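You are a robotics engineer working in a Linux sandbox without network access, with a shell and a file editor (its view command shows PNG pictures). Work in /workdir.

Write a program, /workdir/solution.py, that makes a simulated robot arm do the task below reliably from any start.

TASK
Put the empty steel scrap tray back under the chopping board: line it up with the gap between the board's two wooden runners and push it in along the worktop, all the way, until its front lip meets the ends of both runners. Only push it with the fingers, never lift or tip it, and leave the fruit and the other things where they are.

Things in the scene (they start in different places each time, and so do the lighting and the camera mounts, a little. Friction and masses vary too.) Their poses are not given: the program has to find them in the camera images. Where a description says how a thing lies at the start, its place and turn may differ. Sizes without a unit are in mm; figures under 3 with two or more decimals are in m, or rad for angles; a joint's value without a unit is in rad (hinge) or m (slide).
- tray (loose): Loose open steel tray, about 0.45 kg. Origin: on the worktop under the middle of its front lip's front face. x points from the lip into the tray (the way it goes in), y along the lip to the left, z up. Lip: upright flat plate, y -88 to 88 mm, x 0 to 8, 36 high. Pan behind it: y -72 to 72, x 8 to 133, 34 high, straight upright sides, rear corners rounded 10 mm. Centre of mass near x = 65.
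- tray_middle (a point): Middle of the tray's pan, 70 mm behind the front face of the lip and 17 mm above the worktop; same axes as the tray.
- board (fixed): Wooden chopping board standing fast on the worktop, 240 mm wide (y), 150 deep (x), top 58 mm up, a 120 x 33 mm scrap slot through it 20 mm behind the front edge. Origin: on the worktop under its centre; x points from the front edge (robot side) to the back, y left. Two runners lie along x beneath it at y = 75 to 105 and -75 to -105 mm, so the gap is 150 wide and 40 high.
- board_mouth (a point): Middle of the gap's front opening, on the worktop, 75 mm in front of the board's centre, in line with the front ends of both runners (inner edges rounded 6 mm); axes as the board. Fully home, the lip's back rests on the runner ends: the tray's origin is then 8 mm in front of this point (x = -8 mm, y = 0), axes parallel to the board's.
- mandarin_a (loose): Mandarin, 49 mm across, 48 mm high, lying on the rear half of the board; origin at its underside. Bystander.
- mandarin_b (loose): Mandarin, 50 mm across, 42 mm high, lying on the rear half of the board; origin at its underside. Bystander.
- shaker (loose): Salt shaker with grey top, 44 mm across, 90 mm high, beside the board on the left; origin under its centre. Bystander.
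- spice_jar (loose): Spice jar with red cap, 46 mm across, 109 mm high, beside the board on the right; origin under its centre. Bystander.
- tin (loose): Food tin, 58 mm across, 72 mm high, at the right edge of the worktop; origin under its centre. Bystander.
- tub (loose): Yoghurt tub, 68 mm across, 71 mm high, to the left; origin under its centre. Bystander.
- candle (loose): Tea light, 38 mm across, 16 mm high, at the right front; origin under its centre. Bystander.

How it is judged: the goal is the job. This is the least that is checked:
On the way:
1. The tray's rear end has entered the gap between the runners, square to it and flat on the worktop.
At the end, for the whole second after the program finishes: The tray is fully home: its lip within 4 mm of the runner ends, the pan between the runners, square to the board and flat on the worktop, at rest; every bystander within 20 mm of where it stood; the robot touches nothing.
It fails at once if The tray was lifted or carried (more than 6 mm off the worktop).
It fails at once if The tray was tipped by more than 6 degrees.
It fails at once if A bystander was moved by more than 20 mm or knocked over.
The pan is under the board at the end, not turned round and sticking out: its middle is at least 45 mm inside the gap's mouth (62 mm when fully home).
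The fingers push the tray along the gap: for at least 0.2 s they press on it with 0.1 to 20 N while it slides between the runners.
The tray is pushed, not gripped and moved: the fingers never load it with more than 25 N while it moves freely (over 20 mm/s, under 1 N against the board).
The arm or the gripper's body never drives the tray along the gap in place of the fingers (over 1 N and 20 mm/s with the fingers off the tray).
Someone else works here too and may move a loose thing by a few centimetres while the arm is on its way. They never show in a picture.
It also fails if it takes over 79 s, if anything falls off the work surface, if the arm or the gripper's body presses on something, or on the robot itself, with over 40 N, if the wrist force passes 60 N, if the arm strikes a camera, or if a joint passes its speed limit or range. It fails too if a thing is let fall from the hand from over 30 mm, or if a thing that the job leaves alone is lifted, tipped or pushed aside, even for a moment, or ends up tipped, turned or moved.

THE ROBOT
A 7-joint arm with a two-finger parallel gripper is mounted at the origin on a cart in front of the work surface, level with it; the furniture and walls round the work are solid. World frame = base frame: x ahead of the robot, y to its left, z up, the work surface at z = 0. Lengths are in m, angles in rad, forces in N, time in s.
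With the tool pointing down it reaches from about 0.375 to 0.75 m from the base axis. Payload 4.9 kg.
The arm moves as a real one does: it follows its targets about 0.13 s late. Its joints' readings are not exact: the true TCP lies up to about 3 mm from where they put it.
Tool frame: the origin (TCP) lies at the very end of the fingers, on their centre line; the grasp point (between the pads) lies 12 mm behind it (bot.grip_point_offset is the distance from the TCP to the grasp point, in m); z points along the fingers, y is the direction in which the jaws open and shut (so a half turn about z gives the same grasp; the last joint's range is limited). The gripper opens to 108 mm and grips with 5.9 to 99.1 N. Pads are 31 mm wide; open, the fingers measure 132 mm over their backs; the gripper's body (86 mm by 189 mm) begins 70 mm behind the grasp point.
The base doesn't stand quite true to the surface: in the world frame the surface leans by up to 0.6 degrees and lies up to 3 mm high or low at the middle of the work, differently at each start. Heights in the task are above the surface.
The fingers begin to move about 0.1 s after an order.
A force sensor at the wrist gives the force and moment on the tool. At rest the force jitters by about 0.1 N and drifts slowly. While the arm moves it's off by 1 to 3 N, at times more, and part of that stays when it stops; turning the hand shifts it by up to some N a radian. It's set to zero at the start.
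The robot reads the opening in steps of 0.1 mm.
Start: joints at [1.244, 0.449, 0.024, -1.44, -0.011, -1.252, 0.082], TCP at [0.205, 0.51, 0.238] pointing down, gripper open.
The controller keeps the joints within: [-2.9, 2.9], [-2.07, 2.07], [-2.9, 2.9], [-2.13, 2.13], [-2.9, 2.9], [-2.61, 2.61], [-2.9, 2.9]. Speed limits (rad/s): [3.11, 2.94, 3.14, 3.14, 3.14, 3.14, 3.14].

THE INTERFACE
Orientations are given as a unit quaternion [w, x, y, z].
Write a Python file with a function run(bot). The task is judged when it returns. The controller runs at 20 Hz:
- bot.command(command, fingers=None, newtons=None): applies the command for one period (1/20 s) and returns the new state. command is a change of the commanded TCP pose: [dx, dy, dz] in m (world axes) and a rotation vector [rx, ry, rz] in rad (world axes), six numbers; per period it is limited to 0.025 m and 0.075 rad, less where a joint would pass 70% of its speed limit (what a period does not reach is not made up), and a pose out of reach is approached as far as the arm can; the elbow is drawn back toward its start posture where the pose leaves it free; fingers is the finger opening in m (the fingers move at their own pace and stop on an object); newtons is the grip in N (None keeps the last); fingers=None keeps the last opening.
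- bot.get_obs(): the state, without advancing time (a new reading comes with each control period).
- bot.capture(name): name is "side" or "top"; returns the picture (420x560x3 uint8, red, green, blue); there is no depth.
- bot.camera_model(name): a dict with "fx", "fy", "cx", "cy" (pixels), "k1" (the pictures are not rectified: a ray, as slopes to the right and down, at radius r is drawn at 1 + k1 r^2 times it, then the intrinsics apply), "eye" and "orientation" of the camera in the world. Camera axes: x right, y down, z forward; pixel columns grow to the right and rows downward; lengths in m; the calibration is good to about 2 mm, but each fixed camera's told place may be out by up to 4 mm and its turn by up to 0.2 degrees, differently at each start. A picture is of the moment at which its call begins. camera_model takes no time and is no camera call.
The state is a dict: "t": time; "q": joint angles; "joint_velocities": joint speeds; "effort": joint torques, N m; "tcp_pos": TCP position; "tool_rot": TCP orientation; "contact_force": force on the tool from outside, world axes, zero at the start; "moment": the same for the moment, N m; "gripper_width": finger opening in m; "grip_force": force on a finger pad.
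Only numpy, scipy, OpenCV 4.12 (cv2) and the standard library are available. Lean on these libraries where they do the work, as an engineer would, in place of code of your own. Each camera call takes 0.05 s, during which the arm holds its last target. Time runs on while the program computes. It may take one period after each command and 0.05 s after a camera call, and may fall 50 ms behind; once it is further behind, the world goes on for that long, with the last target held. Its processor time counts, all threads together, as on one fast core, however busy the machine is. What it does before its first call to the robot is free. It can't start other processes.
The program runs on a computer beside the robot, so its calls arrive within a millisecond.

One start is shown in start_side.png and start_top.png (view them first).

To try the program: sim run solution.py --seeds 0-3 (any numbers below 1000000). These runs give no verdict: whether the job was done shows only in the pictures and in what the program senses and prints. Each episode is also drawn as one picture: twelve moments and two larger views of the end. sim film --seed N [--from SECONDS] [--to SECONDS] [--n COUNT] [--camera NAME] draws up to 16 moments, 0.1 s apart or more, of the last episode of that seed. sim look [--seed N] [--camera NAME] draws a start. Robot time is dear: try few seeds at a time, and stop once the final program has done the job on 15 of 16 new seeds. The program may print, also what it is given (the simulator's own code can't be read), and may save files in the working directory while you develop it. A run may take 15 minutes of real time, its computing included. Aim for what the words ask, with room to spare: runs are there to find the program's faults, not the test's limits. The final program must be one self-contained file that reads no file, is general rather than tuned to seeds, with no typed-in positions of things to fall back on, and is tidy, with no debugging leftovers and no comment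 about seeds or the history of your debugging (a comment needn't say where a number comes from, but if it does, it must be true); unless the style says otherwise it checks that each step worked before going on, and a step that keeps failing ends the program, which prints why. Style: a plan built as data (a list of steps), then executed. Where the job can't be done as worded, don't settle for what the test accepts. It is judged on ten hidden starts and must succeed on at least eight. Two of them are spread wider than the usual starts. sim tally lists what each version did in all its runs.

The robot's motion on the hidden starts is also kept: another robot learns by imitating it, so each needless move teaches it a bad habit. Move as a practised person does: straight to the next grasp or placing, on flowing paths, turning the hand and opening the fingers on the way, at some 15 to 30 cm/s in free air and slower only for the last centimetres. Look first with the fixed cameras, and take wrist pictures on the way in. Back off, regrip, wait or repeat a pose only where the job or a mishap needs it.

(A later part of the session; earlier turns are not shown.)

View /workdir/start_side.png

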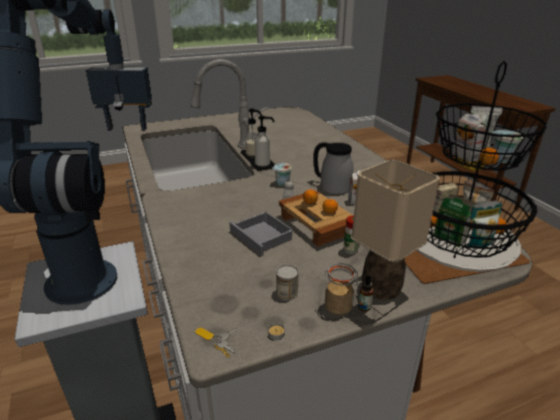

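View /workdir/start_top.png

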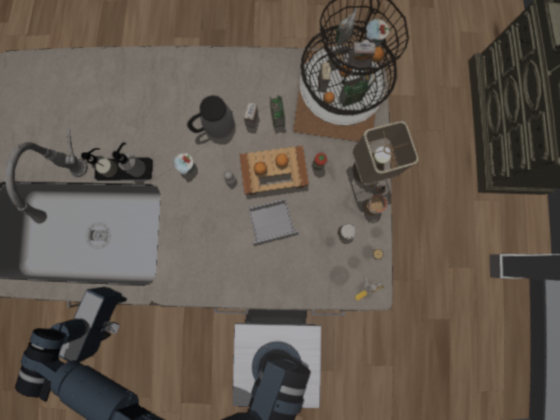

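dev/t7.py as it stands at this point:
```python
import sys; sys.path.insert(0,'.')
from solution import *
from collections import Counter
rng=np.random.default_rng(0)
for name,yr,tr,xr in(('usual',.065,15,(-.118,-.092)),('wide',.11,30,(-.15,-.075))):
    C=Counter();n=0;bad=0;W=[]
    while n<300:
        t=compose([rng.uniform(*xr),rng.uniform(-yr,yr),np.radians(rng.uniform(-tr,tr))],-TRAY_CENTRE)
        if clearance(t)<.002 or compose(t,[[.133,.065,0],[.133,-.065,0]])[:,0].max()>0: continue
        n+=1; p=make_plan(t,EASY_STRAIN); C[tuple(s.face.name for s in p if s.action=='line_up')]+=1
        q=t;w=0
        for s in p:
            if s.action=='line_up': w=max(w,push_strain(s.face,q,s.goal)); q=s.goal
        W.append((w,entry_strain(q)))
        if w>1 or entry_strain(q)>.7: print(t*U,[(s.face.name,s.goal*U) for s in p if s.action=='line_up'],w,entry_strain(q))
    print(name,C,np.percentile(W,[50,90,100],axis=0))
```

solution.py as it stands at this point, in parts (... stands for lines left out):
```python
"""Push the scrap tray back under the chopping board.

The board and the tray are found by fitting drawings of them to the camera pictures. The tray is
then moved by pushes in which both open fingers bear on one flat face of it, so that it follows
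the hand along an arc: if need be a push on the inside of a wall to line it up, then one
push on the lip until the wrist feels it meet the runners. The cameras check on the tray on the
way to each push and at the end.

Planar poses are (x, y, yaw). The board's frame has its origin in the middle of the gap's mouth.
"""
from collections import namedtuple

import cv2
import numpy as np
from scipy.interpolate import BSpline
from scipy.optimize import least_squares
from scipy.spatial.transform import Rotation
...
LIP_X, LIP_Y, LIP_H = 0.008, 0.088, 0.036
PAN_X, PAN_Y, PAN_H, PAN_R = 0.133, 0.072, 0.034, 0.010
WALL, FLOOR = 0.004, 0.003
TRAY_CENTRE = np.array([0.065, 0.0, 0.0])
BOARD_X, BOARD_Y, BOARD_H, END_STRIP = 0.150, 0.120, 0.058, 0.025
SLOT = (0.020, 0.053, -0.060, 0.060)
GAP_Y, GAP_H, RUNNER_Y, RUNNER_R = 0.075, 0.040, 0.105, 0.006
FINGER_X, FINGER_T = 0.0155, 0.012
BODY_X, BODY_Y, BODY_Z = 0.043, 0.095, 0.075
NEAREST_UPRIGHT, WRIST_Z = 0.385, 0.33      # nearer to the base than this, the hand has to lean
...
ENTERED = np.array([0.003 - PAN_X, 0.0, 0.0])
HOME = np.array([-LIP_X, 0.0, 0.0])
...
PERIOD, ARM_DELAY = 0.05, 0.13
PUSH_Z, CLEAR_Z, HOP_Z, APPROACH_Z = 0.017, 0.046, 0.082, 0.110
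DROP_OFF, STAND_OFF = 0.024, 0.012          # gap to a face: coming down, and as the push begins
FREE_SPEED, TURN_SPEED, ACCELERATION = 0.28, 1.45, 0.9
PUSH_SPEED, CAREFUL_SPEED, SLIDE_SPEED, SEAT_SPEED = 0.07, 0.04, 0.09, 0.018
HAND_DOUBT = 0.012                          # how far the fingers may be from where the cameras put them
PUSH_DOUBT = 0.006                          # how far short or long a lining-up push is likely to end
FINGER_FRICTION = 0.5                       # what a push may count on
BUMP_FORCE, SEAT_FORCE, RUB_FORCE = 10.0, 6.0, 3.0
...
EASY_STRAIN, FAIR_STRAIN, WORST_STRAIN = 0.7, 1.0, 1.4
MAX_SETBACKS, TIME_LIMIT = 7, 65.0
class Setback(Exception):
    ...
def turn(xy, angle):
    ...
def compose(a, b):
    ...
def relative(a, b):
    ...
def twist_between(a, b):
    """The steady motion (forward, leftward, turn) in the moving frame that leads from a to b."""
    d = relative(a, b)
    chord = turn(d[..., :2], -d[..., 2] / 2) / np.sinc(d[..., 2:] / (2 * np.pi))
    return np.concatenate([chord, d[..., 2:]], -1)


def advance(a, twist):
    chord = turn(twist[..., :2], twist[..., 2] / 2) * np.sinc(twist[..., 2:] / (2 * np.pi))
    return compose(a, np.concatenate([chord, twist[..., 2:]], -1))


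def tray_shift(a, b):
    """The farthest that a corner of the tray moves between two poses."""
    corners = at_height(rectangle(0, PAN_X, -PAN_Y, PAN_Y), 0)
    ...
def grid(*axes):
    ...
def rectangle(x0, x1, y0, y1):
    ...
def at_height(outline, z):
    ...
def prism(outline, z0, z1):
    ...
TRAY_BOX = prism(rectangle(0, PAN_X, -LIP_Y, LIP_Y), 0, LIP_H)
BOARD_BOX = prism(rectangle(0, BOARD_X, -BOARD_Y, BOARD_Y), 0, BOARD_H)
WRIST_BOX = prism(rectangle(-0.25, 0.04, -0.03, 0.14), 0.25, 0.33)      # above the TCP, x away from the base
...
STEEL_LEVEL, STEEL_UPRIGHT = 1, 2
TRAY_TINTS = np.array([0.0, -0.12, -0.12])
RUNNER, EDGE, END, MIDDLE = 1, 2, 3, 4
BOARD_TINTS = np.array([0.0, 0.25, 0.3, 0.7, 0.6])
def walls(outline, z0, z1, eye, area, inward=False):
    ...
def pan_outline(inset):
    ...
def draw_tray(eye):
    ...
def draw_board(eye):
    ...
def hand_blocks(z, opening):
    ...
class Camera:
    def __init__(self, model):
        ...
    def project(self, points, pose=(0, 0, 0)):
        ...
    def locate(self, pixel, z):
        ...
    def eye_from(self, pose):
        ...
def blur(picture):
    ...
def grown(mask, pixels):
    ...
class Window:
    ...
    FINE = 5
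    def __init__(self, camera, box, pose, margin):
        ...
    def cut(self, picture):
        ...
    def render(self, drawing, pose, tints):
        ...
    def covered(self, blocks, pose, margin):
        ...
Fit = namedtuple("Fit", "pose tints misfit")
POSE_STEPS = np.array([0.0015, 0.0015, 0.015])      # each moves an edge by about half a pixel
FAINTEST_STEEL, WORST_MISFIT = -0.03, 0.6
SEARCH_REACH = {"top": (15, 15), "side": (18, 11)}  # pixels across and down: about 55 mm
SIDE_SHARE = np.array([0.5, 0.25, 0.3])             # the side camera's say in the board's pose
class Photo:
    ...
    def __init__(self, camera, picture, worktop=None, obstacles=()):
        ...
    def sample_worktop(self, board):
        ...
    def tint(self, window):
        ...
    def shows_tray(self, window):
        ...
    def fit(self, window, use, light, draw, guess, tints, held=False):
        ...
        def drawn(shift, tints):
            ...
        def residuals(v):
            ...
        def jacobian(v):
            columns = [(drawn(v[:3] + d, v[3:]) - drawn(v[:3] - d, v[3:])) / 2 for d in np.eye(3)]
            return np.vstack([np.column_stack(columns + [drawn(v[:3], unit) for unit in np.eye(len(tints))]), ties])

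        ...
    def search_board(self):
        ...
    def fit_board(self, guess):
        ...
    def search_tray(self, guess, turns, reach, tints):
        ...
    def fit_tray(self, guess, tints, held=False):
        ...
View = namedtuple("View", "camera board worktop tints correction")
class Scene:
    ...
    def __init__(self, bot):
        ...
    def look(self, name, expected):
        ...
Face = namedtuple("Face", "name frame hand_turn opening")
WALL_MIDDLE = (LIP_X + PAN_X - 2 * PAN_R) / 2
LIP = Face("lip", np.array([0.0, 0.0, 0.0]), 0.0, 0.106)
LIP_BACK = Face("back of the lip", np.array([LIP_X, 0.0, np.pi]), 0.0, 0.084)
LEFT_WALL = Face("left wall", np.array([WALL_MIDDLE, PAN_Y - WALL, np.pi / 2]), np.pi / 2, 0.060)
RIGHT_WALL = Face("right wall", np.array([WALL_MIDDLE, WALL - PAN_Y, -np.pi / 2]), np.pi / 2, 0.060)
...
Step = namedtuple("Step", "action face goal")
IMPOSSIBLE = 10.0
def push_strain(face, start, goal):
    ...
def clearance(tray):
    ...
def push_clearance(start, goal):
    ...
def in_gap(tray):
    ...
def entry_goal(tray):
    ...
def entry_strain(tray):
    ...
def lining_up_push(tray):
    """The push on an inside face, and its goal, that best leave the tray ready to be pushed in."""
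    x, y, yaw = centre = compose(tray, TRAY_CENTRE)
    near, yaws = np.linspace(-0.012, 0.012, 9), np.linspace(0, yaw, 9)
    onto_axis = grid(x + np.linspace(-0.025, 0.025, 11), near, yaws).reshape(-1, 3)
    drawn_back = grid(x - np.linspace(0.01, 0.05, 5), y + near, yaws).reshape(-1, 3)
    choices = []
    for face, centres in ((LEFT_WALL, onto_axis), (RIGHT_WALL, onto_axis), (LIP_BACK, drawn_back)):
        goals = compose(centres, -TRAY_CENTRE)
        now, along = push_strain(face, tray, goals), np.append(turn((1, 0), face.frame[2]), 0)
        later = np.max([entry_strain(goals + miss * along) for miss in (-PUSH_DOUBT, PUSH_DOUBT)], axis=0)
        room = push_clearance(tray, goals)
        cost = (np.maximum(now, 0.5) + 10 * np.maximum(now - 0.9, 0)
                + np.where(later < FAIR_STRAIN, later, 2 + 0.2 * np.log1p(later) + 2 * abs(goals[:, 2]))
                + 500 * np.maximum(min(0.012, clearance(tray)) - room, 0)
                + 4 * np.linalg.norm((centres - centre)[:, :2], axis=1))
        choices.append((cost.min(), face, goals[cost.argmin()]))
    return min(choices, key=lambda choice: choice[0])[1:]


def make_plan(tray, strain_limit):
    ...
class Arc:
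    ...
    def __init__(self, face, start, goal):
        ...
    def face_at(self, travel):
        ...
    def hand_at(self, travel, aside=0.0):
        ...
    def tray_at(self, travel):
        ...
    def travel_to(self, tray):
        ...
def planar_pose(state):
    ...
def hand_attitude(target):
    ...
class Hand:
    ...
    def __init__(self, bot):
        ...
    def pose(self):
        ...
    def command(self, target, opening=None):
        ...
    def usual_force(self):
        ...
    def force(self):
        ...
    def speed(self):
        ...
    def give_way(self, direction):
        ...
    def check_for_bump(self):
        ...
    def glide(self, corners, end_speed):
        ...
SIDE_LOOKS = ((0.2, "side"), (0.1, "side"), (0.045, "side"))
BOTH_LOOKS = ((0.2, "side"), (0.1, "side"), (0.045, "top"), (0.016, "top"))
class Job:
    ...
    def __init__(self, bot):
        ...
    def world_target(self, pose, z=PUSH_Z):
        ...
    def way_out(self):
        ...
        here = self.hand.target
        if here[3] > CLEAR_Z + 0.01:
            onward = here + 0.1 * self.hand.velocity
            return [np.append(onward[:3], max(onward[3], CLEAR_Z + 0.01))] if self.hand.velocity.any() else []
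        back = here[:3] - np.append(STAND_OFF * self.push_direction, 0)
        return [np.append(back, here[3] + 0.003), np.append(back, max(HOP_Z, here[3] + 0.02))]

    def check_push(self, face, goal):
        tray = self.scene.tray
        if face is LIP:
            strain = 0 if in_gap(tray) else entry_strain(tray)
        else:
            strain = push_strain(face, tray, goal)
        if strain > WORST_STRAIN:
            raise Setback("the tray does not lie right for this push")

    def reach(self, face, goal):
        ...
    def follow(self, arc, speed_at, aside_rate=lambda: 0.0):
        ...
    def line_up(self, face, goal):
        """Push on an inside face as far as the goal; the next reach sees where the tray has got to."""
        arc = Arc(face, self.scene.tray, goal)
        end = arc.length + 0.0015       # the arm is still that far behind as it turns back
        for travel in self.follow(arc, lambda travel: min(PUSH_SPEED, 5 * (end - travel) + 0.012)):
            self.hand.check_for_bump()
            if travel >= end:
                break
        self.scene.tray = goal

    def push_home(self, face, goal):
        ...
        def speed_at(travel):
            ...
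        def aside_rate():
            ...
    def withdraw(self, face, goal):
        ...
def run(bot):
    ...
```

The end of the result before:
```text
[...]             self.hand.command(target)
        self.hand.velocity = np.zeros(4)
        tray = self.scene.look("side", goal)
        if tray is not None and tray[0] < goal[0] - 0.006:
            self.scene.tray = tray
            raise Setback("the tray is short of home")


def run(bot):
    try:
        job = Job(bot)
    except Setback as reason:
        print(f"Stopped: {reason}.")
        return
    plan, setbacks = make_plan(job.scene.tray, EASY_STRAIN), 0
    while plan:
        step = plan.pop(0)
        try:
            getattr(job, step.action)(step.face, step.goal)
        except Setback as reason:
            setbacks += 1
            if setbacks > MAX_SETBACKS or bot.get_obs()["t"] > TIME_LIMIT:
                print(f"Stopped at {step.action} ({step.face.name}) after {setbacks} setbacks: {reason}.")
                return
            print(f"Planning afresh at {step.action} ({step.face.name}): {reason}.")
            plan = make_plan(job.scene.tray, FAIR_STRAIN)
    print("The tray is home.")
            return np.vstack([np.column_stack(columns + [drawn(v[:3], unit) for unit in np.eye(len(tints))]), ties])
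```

```bash
cd /workdir; python3 - <<'E'
s=open('solution.py').read()
s=s.replace('''the hand along an arc: if need be a push on the inside of a wall to line it up, then one
push on the lip until the wrist feels it meet the runners. The cameras check on the tray on the
way to each push and at the end.''','''the hand along an arc: if need be a push on the inside of a wall to line it up, then one push on
the lip until the wrist feels it meet the runners. The cameras check on the tray on the way to
each push and at the end.''')
s=s.replace('''            return np.vstack([np.column_stack(columns + [drawn(v[:3], unit) for unit in np.eye(len(tints))]), ties])
''','''            columns += [drawn(v[:3], unit) for unit in np.eye(len(tints))]
            return np.vstack([np.column_stack(columns), ties])
''')
s=s.replace('''def advance(a, twist):
''','''def advance(a, twist):
    """The pose to which a steady motion leads from a."""
''')
s=s.replace('''        cost = (np.maximum(now, 0.5)''','''        # Prefer an easy push now, an easy push in afterwards, room to the runners, and a short way.
        cost = (np.maximum(now, 0.5)''')
s=s.replace('''    def check_push(self, face, goal):
''','''    def check_push(self, face, goal):
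        """See that the push can still be steered from where the tray lies."""
''')
s=s.replace('''        end = arc.length + 0.0015       # the arm is still that far behind as it turns back''','''        end = arc.length + 0.0015       # the arm lags, and falls a little short as it turns back''')
open('solution.py','w').write(s)
E
sed -n 322,445p solution.py; OPENBLAS_NUM_THREADS=1 python3 dev/t7.py; sim run solution.py --seeds 100-107
```

```text
        fit = Fit(guess, BOARD_TINTS, np.inf)
        for _ in range(2):
            window = Window(self.camera, BOARD_BOX, fit.pose, 5)
            fit = self.fit(window, window.covered([BOARD_BOX], fit.pose, 3), np.median(window.cut(self.blue)),
                           draw_board, fit.pose, fit.tints)
        return fit.pose

    def search_tray(self, guess, turns, reach, tints):
        """The best match of the tray's outline within `reach` pixels and the given turns (degrees)."""
        centre = compose(guess, TRAY_CENTRE)
        region = Window(self.camera, TRAY_BOX, guess, np.add(reach, 8))
        steel = np.clip(2 * self.tint(region) / float(tints[1:].max()) - 1, -1, 1) * self.shows_tray(region)
        matches = []
        for angle in np.radians(turns):
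            pose = compose(centre + (0, 0, angle), -TRAY_CENTRE)
            window = Window(self.camera, TRAY_BOX, pose, 3)
            inside = window.render(draw_tray(self.camera.eye_from(pose)), pose, (0, 1, 1))
            template = 2 * inside - grown(inside > 0.5, 3)
            _, score, _, place = cv2.minMaxLoc(cv2.matchTemplate(steel, template, cv2.TM_CCORR))
            matches.append((score / abs(template).sum(), *(region.corner + place - window.corner), angle))
        _, du, dv, angle = max(matches)
        pixel = self.camera.project(np.array([[0, 0, PAN_H / 2]]), centre) + (du, dv)
        return compose((*self.camera.locate(pixel, PAN_H / 2), centre[2] + angle), -TRAY_CENTRE)

    def fit_tray(self, guess, tints, held=False):
        """The fit is given an infinite misfit if what it has settled on is not steel."""
        window = Window(self.camera, TRAY_BOX, guess, 6)
        use = window.covered([TRAY_BOX], guess, 4) & self.shows_tray(window)
        fit = self.fit(window, use, window.cut(self.blue), draw_tray, guess, tints, held)
        return fit if fit.tints[1:].mean() < FAINTEST_STEEL else fit._replace(misfit=np.inf)


# What a camera's first picture showed: where it puts the board, the colours, and what has to be
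# added to its reading of the tray to agree with the top camera's.
View = namedtuple("View", "camera board worktop tints correction")


class Scene:
    """Where the board stands (world) and where the tray lies (board's frame).

    The tray is always measured against the board in the same camera, so that the camera's
    mounting error drops out.
    """

    def __init__(self, bot):
        self.bot = bot
        top, side = (Photo(Camera(bot.camera_model(name)), bot.capture(name)) for name in ("top", "side"))
        board_top = top.fit_board(top.search_board())
        board_side = side.fit_board(board_top)
        self.board = board_top + SIDE_SHARE * (board_side - board_top)
        top.obstacles, side.obstacles = [([BOARD_BOX], board_top, 1)], [([BOARD_BOX], board_side, 1)]

        guess = compose(board_top, (-PAN_X - 0.06, 0, 0))
        for turns, reach in ((range(-60, 61, 6), (42, 22)), (range(-4, 5, 2), 2)):
            guess = top.search_tray(guess, turns, reach, TRAY_TINTS)
        from_top = top.fit_tray(guess, TRAY_TINTS)
        self.tray = relative(board_top, from_top.pose)
        from_side = side.fit_tray(compose(board_side, self.tray), TRAY_TINTS)
        if max(from_top.misfit, from_side.misfit) > WORST_MISFIT:
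            raise Setback("the tray is not to be seen in front of the board")
        self.views = {
            "top": View(top.camera, board_top, top.worktop, from_top.tints, np.zeros(3)),
            "side": View(side.camera, board_side, side.worktop, from_side.tints,
                         self.tray - relative(board_side, from_side.pose)),
        }

    def look(self, name, expected):
        """The tray's pose, sought within some centimetres of the expected one; None if not made out."""
        view, state = self.views[name], self.bot.get_obs()
        x, y, _ = hand = planar_pose(state) + view.board - self.board
        z = state["tcp_pos"][2]
        photo = Photo(view.camera, self.bot.capture(name), view.worktop,
                      [([BOARD_BOX], view.board, 1), (hand_blocks(z, state["gripper_width"]), hand, 3),
                       ([WRIST_BOX + (0, 0, z)], (x, y, np.arctan2(y, x)), 3)])
        guess = compose(view.board, expected - view.correction)
        if in_gap(expected):
            # Little of the tray shows, but the runners hold it on their axis.
            fits = [photo.fit_tray(compose(guess, (-0.003, 0, 0)), view.tints, held=True)]
        else:
            found = photo.search_tray(guess, range(-24, 25, 6), SEARCH_REACH[name], view.tints)
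            fits = [photo.fit_tray(pose, view.tints)
                    for pose in ([guess, found] if tray_shift(found, guess) > 0.008 else [guess])]
        fit = min(fits, key=lambda fit: fit.misfit)
        pose = relative(view.board, fit.pose) + view.correction
        return pose if fit.misfit < WORST_MISFIT else None


# ---------------------------------------------------------------- planning the pushes

# A face to push on: its middle in the tray's frame with x along the push, the hand's turn from
# the tray's axes, and the finger opening. On the side walls the fingers keep to the straight part,
# out of the rounded rear corners.
Face = namedtuple("Face", "name frame hand_turn opening")
WALL_MIDDLE = (LIP_X + PAN_X - 2 * PAN_R) / 2
LIP = Face("lip", np.array([0.0, 0.0, 0.0]), 0.0, 0.106)
LIP_BACK = Face("back of the lip", np.array([LIP_X, 0.0, np.pi]), 0.0, 0.084)
LEFT_WALL = Face("left wall", np.array([WALL_MIDDLE, PAN_Y - WALL, np.pi / 2]), np.pi / 2, 0.060)
RIGHT_WALL = Face("right wall", np.array([WALL_MIDDLE, WALL - PAN_Y, -np.pi / 2]), np.pi / 2, 0.060)

# A step of the plan: the method of Job that does it, the face it concerns, and the tray's goal.
Step = namedtuple("Step", "action face goal")
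IMPOSSIBLE = 10.0


def push_strain(face, start, goal):
    """How hard a push is to steer: up to 1, the fingers do not slip and neither of them comes off.

    The tray is taken to rub on the worktop at its corners, which is when it is hardest to turn.
    """
    twist = twist_between(compose(start, face.frame), compose(goal, face.frame))[..., None, :]
    x, y, _ = relative(face.frame, at_height(rectangle(0, PAN_X - WALL, -PAN_Y, PAN_Y), 0)).T
    rub = (twist[..., 0] - twist[..., 2] * y) + 1j * (twist[..., 1] + twist[..., 2] * x)
    rub /= abs(rub) + 1e-9
    force, moment = rub.sum(-1), (x * rub.imag - y * rub.real).sum(-1)
    needed = np.maximum(abs(force.imag) / FINGER_FRICTION, abs(moment) / (face.opening / 2 + 0.008))
    return np.where(twist[..., 0, 0] > 0.004, needed / np.maximum(force.real, 0.1), IMPOSSIBLE)


def clearance(tray):
    """The gap between the pan's rear corners and the runners."""
    corners = compose(tray[..., None, :], [[PAN_X - PAN_R, side * (PAN_Y - PAN_R), 0] for side in (1, -1)])
    dx, dy = RUNNER_R - corners[..., 0], GAP_Y + RUNNER_R - abs(corners[..., 1])
    return np.hypot(np.maximum(dx, 0), np.maximum(dy, 0)).min(-1) - PAN_R - RUNNER_R

usual Counter({('right wall',): 111, ('left wall',): 82, (): 63, ('back of the lip',): 44}) [[0.4169802  0.10222744]
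 [0.50595925 0.48291273]
 [0.57332936 0.69997359]]
wide Counter({('left wall',): 113, ('right wall',): 104, (): 44, ('back of the lip',): 39}) [[0.44734595 0.08028797]
 [0.51578777 0.46955078]
 [0.79348109 0.69102865]]
seed 100: ran (12.37 s, 0.28 s of it while the program computed)
  peaks (forces smoothed over 0.04 s; joint_speed as a share of its limit): {'wrist_N': 12.28, 'joint_speed': 0.41}
  printed:
    The tray is home.
seed 101: ran (13.47 s, 0.28 s of it while the program computed)
  peaks (forces smoothed over 0.04 s; joint_speed as a share of its limit): {'wrist_N': 11.1, 'joint_speed': 0.37}
  printed:
    The tray is home.
seed 102: ran (9.04 s, 0.14 s of it while the program computed)
  peaks (forces smoothed over 0.04 s; joint_speed as a share of its limit): {'wrist_N': 12.74, 'joint_speed': 0.18}
  printed:
    The tray is home.
seed 103: ran (12.65 s, 0.15 s of it while the program computed)
  peaks (forces smoothed over 0.04 s; joint_speed as a share of its limit): {'wrist_N': 12.97, 'joint_speed': 0.34}
  printed:
    Planning afresh at reach (lip): the tray is not where it was expected.
    The tray is home.
seed 104: ran (12.88 s, 0.08 s of it while the program computed)
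  peaks (forces smoothed over 0.04 s; joint_speed as a share of its limit): {'wrist_N': 12.65, 'joint_speed': 0.4}
  printed:
    The tray is home.
seed 105: ran (12.88 s, 0.23 s of it while the program computed)
  peaks (forces smoothed over 0.04 s; joint_speed as a share of its limit): {'wrist_N': 15.6, 'joint_speed': 0.34}
  printed:
    The tray is home.
seed 106: ran (13.47 s, 0.17 s of it while the program computed)
  peaks (forces smoothed over 0.04 s; joint_speed as a share of its limit): {'wrist_N': 14.12, 'joint_speed': 0.35}
  printed:
    The tray is home.
seed 107: ran (13.41 s, 0.11 s of it while the program computed)
  peaks (forces smoothed over 0.04 s; joint_speed as a share of its limit): {'wrist_N': 15.62, 'joint_speed': 0.33}
  printed:
    The tray is home.
seed 100 drawn, picture: /workdir/pics/film_71_100.png
seed 101 drawn, picture: /workdir/pics/film_71_101.png
seed 102 drawn, picture: /workdir/pics/film_71_102.png
seed 103 drawn, picture: /workdir/pics/film_71_103.png
seed 104 drawn, picture: /workdir/pics/film_71_104.png
seed 105 drawn, picture: /workdir/pics/film_71_105.png
seed 106 drawn, picture: /workdir/pics/film_71_106.png
seed 107 drawn, picture: /workdir/pics/film_71_107.png
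8 run
```

```bash
cd /workdir; cat > dev/t14.py <<'E'
import sys,pickle; sys.path.insert(0,'.')
from solution import *
np.set_printoptions(precision=1,suppress=True)
class Bot:
    def __init__(s,d): s.d=d
    def camera_model(s,n): return s.d[n+'_m']
    def capture(s,n): return s.d[n][0]
U=np.array([1e3,1e3,57.3])
for i in range(40):
    t=Scene(Bot(pickle.load(open(f'data/s{i}.pkl','rb')))).tray
    print(i,t*U,'%.2f'%entry_strain(t),[(s.face.name,str(s.goal*U)) for s in make_plan(t,EASY_STRAIN) if s.action=='line_up'])
E
OPENBLAS_NUM_THREADS=1 python3 dev/t14.py
```

```text
0 [-167.4  -26.1   11.5] 0.45 []
1 [-173.1  -11.2   -2.5] 0.70 []
2 [-167.5   36.1  -12.7] 0.83 [('back of the lip', '[-217.5   36.1  -12.7]')]
3 [-177.1  -11.1   -9.7] 1.13 [('left wall', '[-177.6    9.8   -6. ]')]
4 [-166.9  -20.    -9.3] 1.93 [('left wall', '[-172.7    1.3   -1.2]')]
5 [-176.8  -18.9  -13.2] 1.78 [('left wall', '[-178.3    8.6   -5. ]')]
6 [-161.    21.6   -4.9] 0.93 [('back of the lip', '[-211.1   10.6   -3. ]')]
7 [-169.4   55.8    6.8] 3.66 [('right wall', '[-179.8    0.     0. ]')]
8 [-159.   -61.3   -0.1] 4.24 [('left wall', '[-174.    0.    0.]')]
9 [-164.9   66.2   12.1] 6.03 [('right wall', '[-176.4    0.     0. ]')]
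10 [-169.7  -57.9    9.7] 1.97 [('left wall', '[-185.3   -9.9    6.1]')]
11 [-176.4   68.6  -10.8] 1.98 [('right wall', '[-192.3    9.1   -5.4]')]
12 [-172.3  -42.3  -11.1] 3.12 [('left wall', '[-178.5    0.     0. ]')]
13 [-178.4   71.6  -14.2] 1.74 [('right wall', '[-195.1    9.    -5.3]')]
14 [-166.1    8.1    5.8] 0.93 [('back of the lip', '[-206.4    2.7    0. ]')]
15 [-161.2  -65.1   -4.4] 4.97 [('left wall', '[-176.4    0.     0. ]')]
16 [-167.1  -77.6   10.4] 2.85 [('left wall', '[-187.9   -8.9    5.2]')]
17 [-175.3  -18.3    3.1] 0.59 []
18 [-159.4   11.3    2.2] 0.98 [('back of the lip', '[-209.4    1.8    0. ]')]
19 [-173.3   36.4    1.3] 1.78 [('right wall', '[-178.3    0.     0. ]')]
20 [-168.5   32.3   -3.4] 1.39 [('right wall', '[-173.6    0.     0. ]')]
21 [-168.5   77.7  -11.2] 2.68 [('right wall', '[-189.5    9.3   -5.6]')]
22 [-160.3   34.6   14.1] 4.34 [('right wall', '[-167.2    0.     0. ]')]
23 [-167.8   56.1   -7.9] 2.15 [('right wall', '[-183.2    8.6   -4.9]')]
24 [-168.    10.   -11.4] 0.61 []
25 [-180.   -48.6    7.8] 1.37 [('left wall', '[-190.4   -8.5    4.9]')]
26 [-161.8   -3.8   -3.5] 0.55 []
27 [-161.5   46.7   -8.7] 1.99 [('right wall', '[-171.9    9.1   -5.4]')]
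28 [-167.5   10.    10.1] 1.36 [('back of the lip', '[-218.5    9.4    0. ]')]
29 [-176.2  -76.4   -3.5] 3.73 [('left wall', '[-191.3    0.     0. ]')]
30 [-163.1   59.2  -11.4] 2.24 [('right wall', '[-179.1    9.4   -5.7]')]
31 [-167.3  -73.6   -9.1] 5.55 [('left wall', '[-178.1    0.     0. ]')]
32 [-166.3   76.4    4.6] 5.00 [('right wall', '[-181.5    0.     0. ]')]
33 [-168.1  -21.6    1.1] 1.04 [('left wall', '[-173.1    0.     0. ]')]
34 [-169.6   46.    11.4] 3.63 [('right wall', '[-175.9    0.     0. ]')]
35 [-178.1  -80.2   11.8] 2.21 [('left wall', '[-199.3   -8.     4.4]')]
36 [-163.    62.4   -5. ] 3.11 [('right wall', '[-178.3    0.     0. ]')]
37 [-173.    -9.4  -12.3] 1.34 [('left wall', '[-174.1   10.    -6.2]')]
38 [-172.2  -59.6  -13.5] 4.60 [('left wall', '[-184.    0.    0.]')]
39 [-168.    47.3   -7.7] 1.77 [('right wall', '[-178.2    9.5   -5.7]')]
```

```bash
cd /workdir; python3 - <<'E'
s=open('solution.py').read()
s=s.replace('''        # Prefer an easy push now, an easy push in afterwards, room to the runners, and a short way.
''','''        # Prefer an easy push now, an easy push in afterwards, room to the runners, and a short way;
        # the tray is drawn back only where a sideways push would not serve.
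''').replace('''                + 4 * np.linalg.norm((centres - centre)[:, :2], axis=1))''','''                + 4 * np.linalg.norm((centres - centre)[:, :2], axis=1)
                + (0.8 if face is LIP_BACK else 0))''')
open('solution.py','w').write(s)
E
export OPENBLAS_NUM_THREADS=1; python3 dev/t14.py | grep -E '^(2|6|14|18|28) |back'; python3 dev/t7.py; python3 -c "
from solution import *
for t in ([-.131,-.014,0],[-.13,.007,0],[-.135,.03,.05],[-.128,-.006,0]): print([(s.face.name,s.goal.round(3)) for s in make_plan(np.array(t),1.0) if s.action=='line_up'])"; sim run solution.py --seeds 200-207 | grep -v drawn
```

```text
2 [-167.5   36.1  -12.7] 0.83 [('right wall', '[-168.2   16.8   -9.5]')]
6 [-161.    21.6   -4.9] 0.93 [('right wall', '[-166.1    4.1   -3.7]')]
14 [-166.1    8.1    5.8] 0.93 [('right wall', '[-166.3   -3.3    2.9]')]
18 [-159.4   11.3    2.2] 0.98 [('right wall', '[-159.4    0.     0. ]')]
28 [-167.5   10.    10.1] 1.36 [('right wall', '[-168.1  -10.2    6.3]')]
usual Counter({('right wall',): 134, ('left wall',): 102, (): 63, ('left wall', 'right wall'): 1}) [[0.40548856 0.11301352]
 [0.50480071 0.49281795]
 [0.59229932 0.69997359]]
wide Counter({('left wall',): 125, ('right wall',): 111, (): 44, ('back of the lip',): 13, ('right wall', 'left wall'): 4, ('left wall', 'right wall'): 3}) [[0.44655171 0.08411228]
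 [0.53319363 0.48929744]
 [0.79348109 0.69102865]]
[('left wall', array([-0.131,  0.   ,  0.   ]))]
[('right wall', array([-0.13,  0.  ,  0.  ]))]
[('right wall', array([-0.14,  0.  ,  0.  ]))]
[('back of the lip', array([-0.158,  0.   ,  0.   ]))]
seed 200: ran (8.75 s, 0.2 s of it while the program computed)
  peaks (forces smoothed over 0.04 s; joint_speed as a share of its limit): {'wrist_N': 14.54, 'joint_speed': 0.17}
  printed:
    The tray is home.
seed 201: ran (12.59 s, 0.34 s of it while the program computed)
  peaks (forces smoothed over 0.04 s; joint_speed as a share of its limit): {'wrist_N': 15.12, 'joint_speed': 0.37}
  printed:
    The tray is home.
seed 202: ran (12.62 s, 0.37 s of it while the program computed)
  peaks (forces smoothed over 0.04 s; joint_speed as a share of its limit): {'wrist_N': 11.95, 'joint_speed': 0.35}
  printed:
    The tray is home.
seed 203: ran (13.15 s, 0.25 s of it while the program computed)
  peaks (forces smoothed over 0.04 s; joint_speed as a share of its limit): {'wrist_N': 14.22, 'joint_speed': 0.39}
  printed:
    The tray is home.
seed 204: ran (13.27 s, 0.32 s of it while the program computed)
  peaks (forces smoothed over 0.04 s; joint_speed as a share of its limit): {'wrist_N': 12.94, 'joint_speed': 0.35}
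  printed:
    The tray is home.
seed 205: ran (13.52 s, 0.17 s of it while the program computed)
  peaks (forces smoothed over 0.04 s; joint_speed as a share of its limit): {'wrist_N': 14.47, 'joint_speed': 0.35}
  printed:
    The tray is home.
seed 206: ran (12.77 s, 0.12 s of it while the program computed)
  peaks (forces smoothed over 0.04 s; joint_speed as a share of its limit): {'wrist_N': 12.12, 'joint_speed': 0.35}
  printed:
    The tray is home.
seed 207: ran (12.48 s, 0.13 s of it while the program computed)
  peaks (forces smoothed over 0.04 s; joint_speed as a share of its limit): {'wrist_N': 15.11, 'joint_speed': 0.33}
  printed:
    The tray is home.
8 run
```

```bash
cd /workdir; sim run solution.py --seeds 208-215 | grep -v drawn; python3 - <<'E'
import cv2,glob,numpy as np
S=[];T=[]
for k in range(200,216):
    im=cv2.imread(glob.glob(f'pics/film_*_{k}.png')[0]); h=im.shape[0]
    side=im[h-450:,600:]; 
    hsv=cv2.cvtColor(side,cv2.COLOR_BGR2HSV)
    c=cv2.resize(side[170:320,265:425],None,fx=3,fy=3,interpolation=cv2.INTER_CUBIC); cv2.putText(c,str(k),(4,24),0,.8,(0,255,255),2); S.append(c)
cv2.imwrite('dev/S.png',np.vstack([np.hstack(S[i:i+4]) for i in range(0,16,4)]))
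E
sim tally | tail -30
```

View /workdir/dev/S.png

```text
seed 208: ran (12.32 s, 0.12 s of it while the program computed)
  peaks (forces smoothed over 0.04 s; joint_speed as a share of its limit): {'wrist_N': 13.43, 'joint_speed': 0.4}
  printed:
    The tray is home.
seed 209: ran (12.67 s, 0.27 s of it while the program computed)
  peaks (forces smoothed over 0.04 s; joint_speed as a share of its limit): {'wrist_N': 14.43, 'joint_speed': 0.41}
  printed:
    The tray is home.
seed 210: ran (11.97 s, 0.12 s of it while the program computed)
  peaks (forces smoothed over 0.04 s; joint_speed as a share of its limit): {'wrist_N': 12.99, 'joint_speed': 0.42}
  printed:
    The tray is home.
seed 211: ran (13.57 s, 0.12 s of it while the program computed)
  peaks (forces smoothed over 0.04 s; joint_speed as a share of its limit): {'wrist_N': 14.99, 'joint_speed': 0.38}
  printed:
    The tray is home.
seed 212: ran (13.39 s, 0.09 s of it while the program computed)
  peaks (forces smoothed over 0.04 s; joint_speed as a share of its limit): {'wrist_N': 15.39, 'joint_speed': 0.33}
  printed:
    The tray is home.
seed 213: ran (12.68 s, 0.08 s of it while the program computed)
  peaks (forces smoothed over 0.04 s; joint_speed as a share of its limit): {'wrist_N': 13.24, 'joint_speed': 0.4}
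  printed:
    The tray is home.
seed 214: ran (12.8 s, 0.25 s of it while the program computed)
  peaks (forces smoothed over 0.04 s; joint_speed as a share of its limit): {'wrist_N': 13.51, 'joint_speed': 0.38}
  printed:
    The tray is home.
seed 215: ran (13.57 s, 0.12 s of it while the program computed)
  peaks (forces smoothed over 0.04 s; joint_speed as a share of its limit): {'wrist_N': 13.11, 'joint_speed': 0.33}
  printed:
    The tray is home.
8 run
versions 1-2: 10 runs
version 3, dev/rec.py: 4 runs, on seeds 0-3; peak wrist force 16 N, highest fall 0 mm, largest shift of a thing to be left alone 0 mm
version 4, dev/rec.py: 6 runs, on seeds 5-10; peak wrist force 15 N, highest fall 0 mm, largest shift of a thing to be left alone 0 mm
version 5, dev/inj_moved.py: 1 runs, on seeds 11; peak wrist force 61 N, highest fall 0 mm, largest shift of a thing to be left alone 0 mm
version 6, dev/inj_jam.py: 1 runs, on seeds 1; peak wrist force 26 N, highest fall 0 mm, largest shift of a thing to be left alone 0 mm
version 7, dev/inj_rub.py: 1 runs, on seeds 1; peak wrist force 18 N, highest fall 0 mm, largest shift of a thing to be left alone 0 mm
version 8, dev/inj_short.py: 1 runs, on seeds 1; peak wrist force 5 N, highest fall 0 mm, largest shift of a thing to be left alone 0 mm
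version 9, dev/grab.py: 32 runs, on seeds 8-39; peak wrist force 0 N, highest fall 0 mm, largest shift of a thing to be left alone 2 mm
version 10, dev/inj_probe.py: 4 runs, on seeds 11,20-21,25; peak wrist force 14 N, highest fall 0 mm, largest shift of a thing to be left alone 0 mm
version 11, dev/inj_moved.py: 2 runs, on seeds 11,26; peak wrist force 15 N, highest fall 0 mm, largest shift of a thing to be left alone 0 mm
version 12, dev/inj_jam.py: 1 runs, on seeds 23; peak wrist force 23 N, highest fall 0 mm, largest shift of a thing to be left alone 0 mm
version 13, solution.py: 8 runs, on seeds 100-107; peak wrist force 16 N, highest fall 0 mm, largest shift of a thing to be left alone 0 mm
version 14, solution.py as it stands: 16 runs, on seeds 200-215; peak wrist force 15 N, highest fall 0 mm, largest shift of a thing to be left alone 0 mm
```

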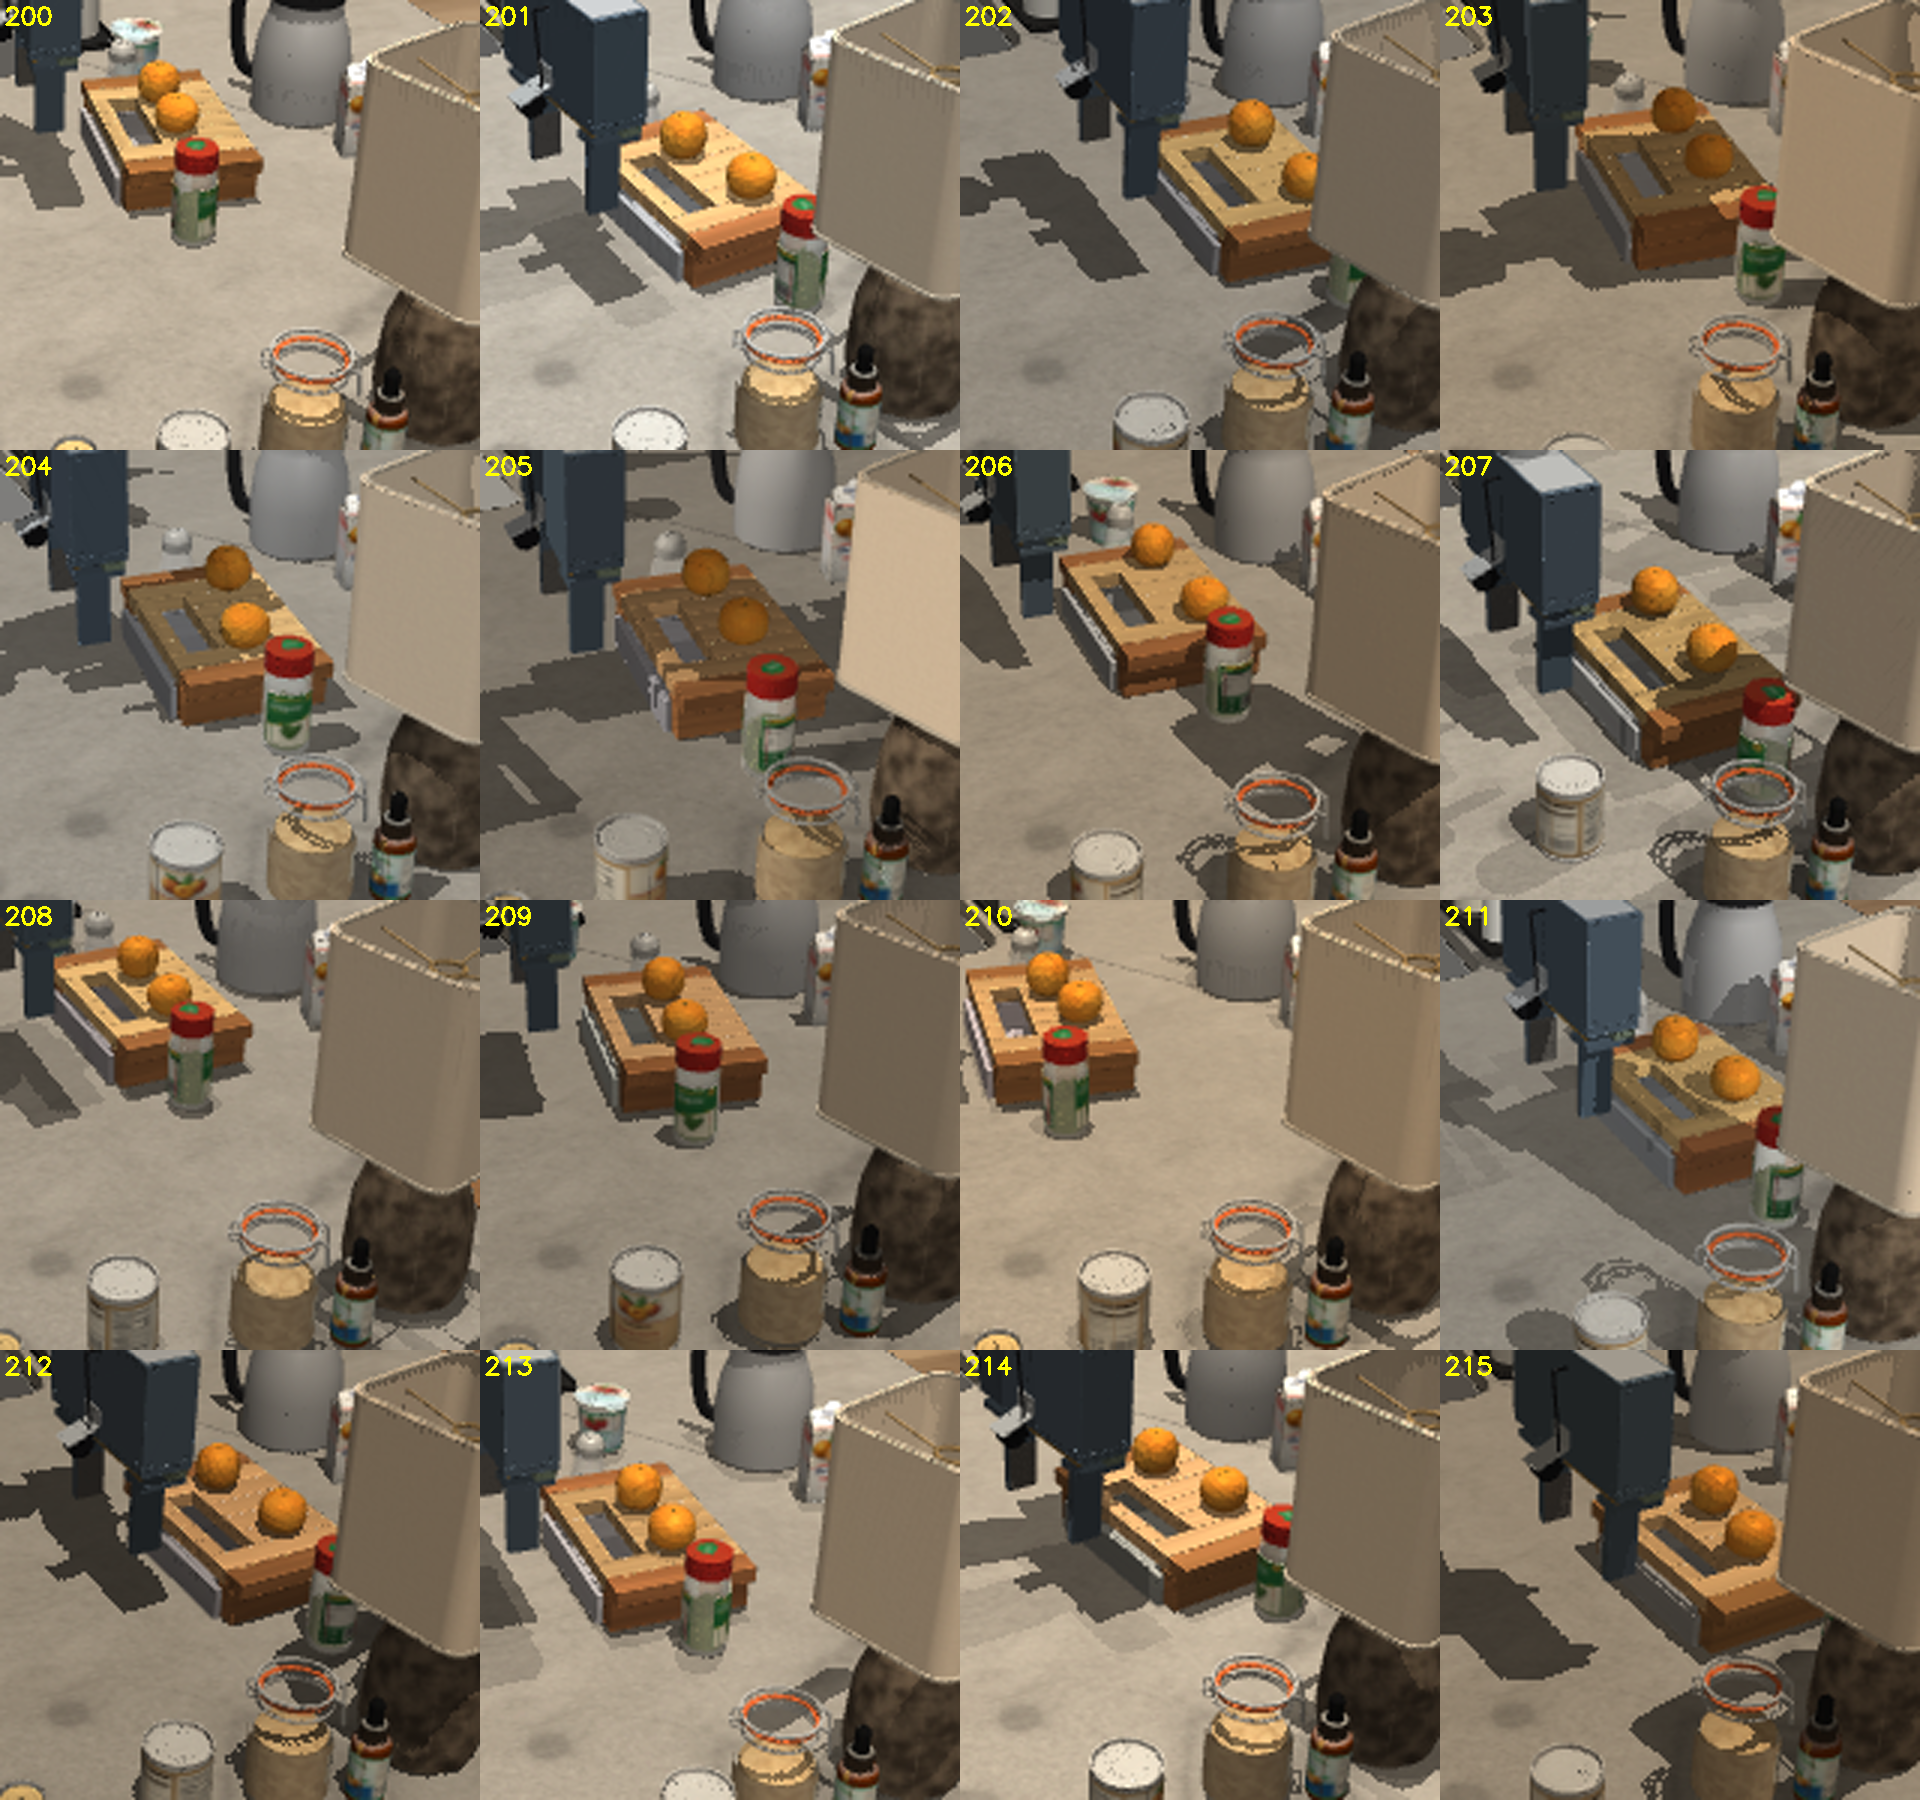

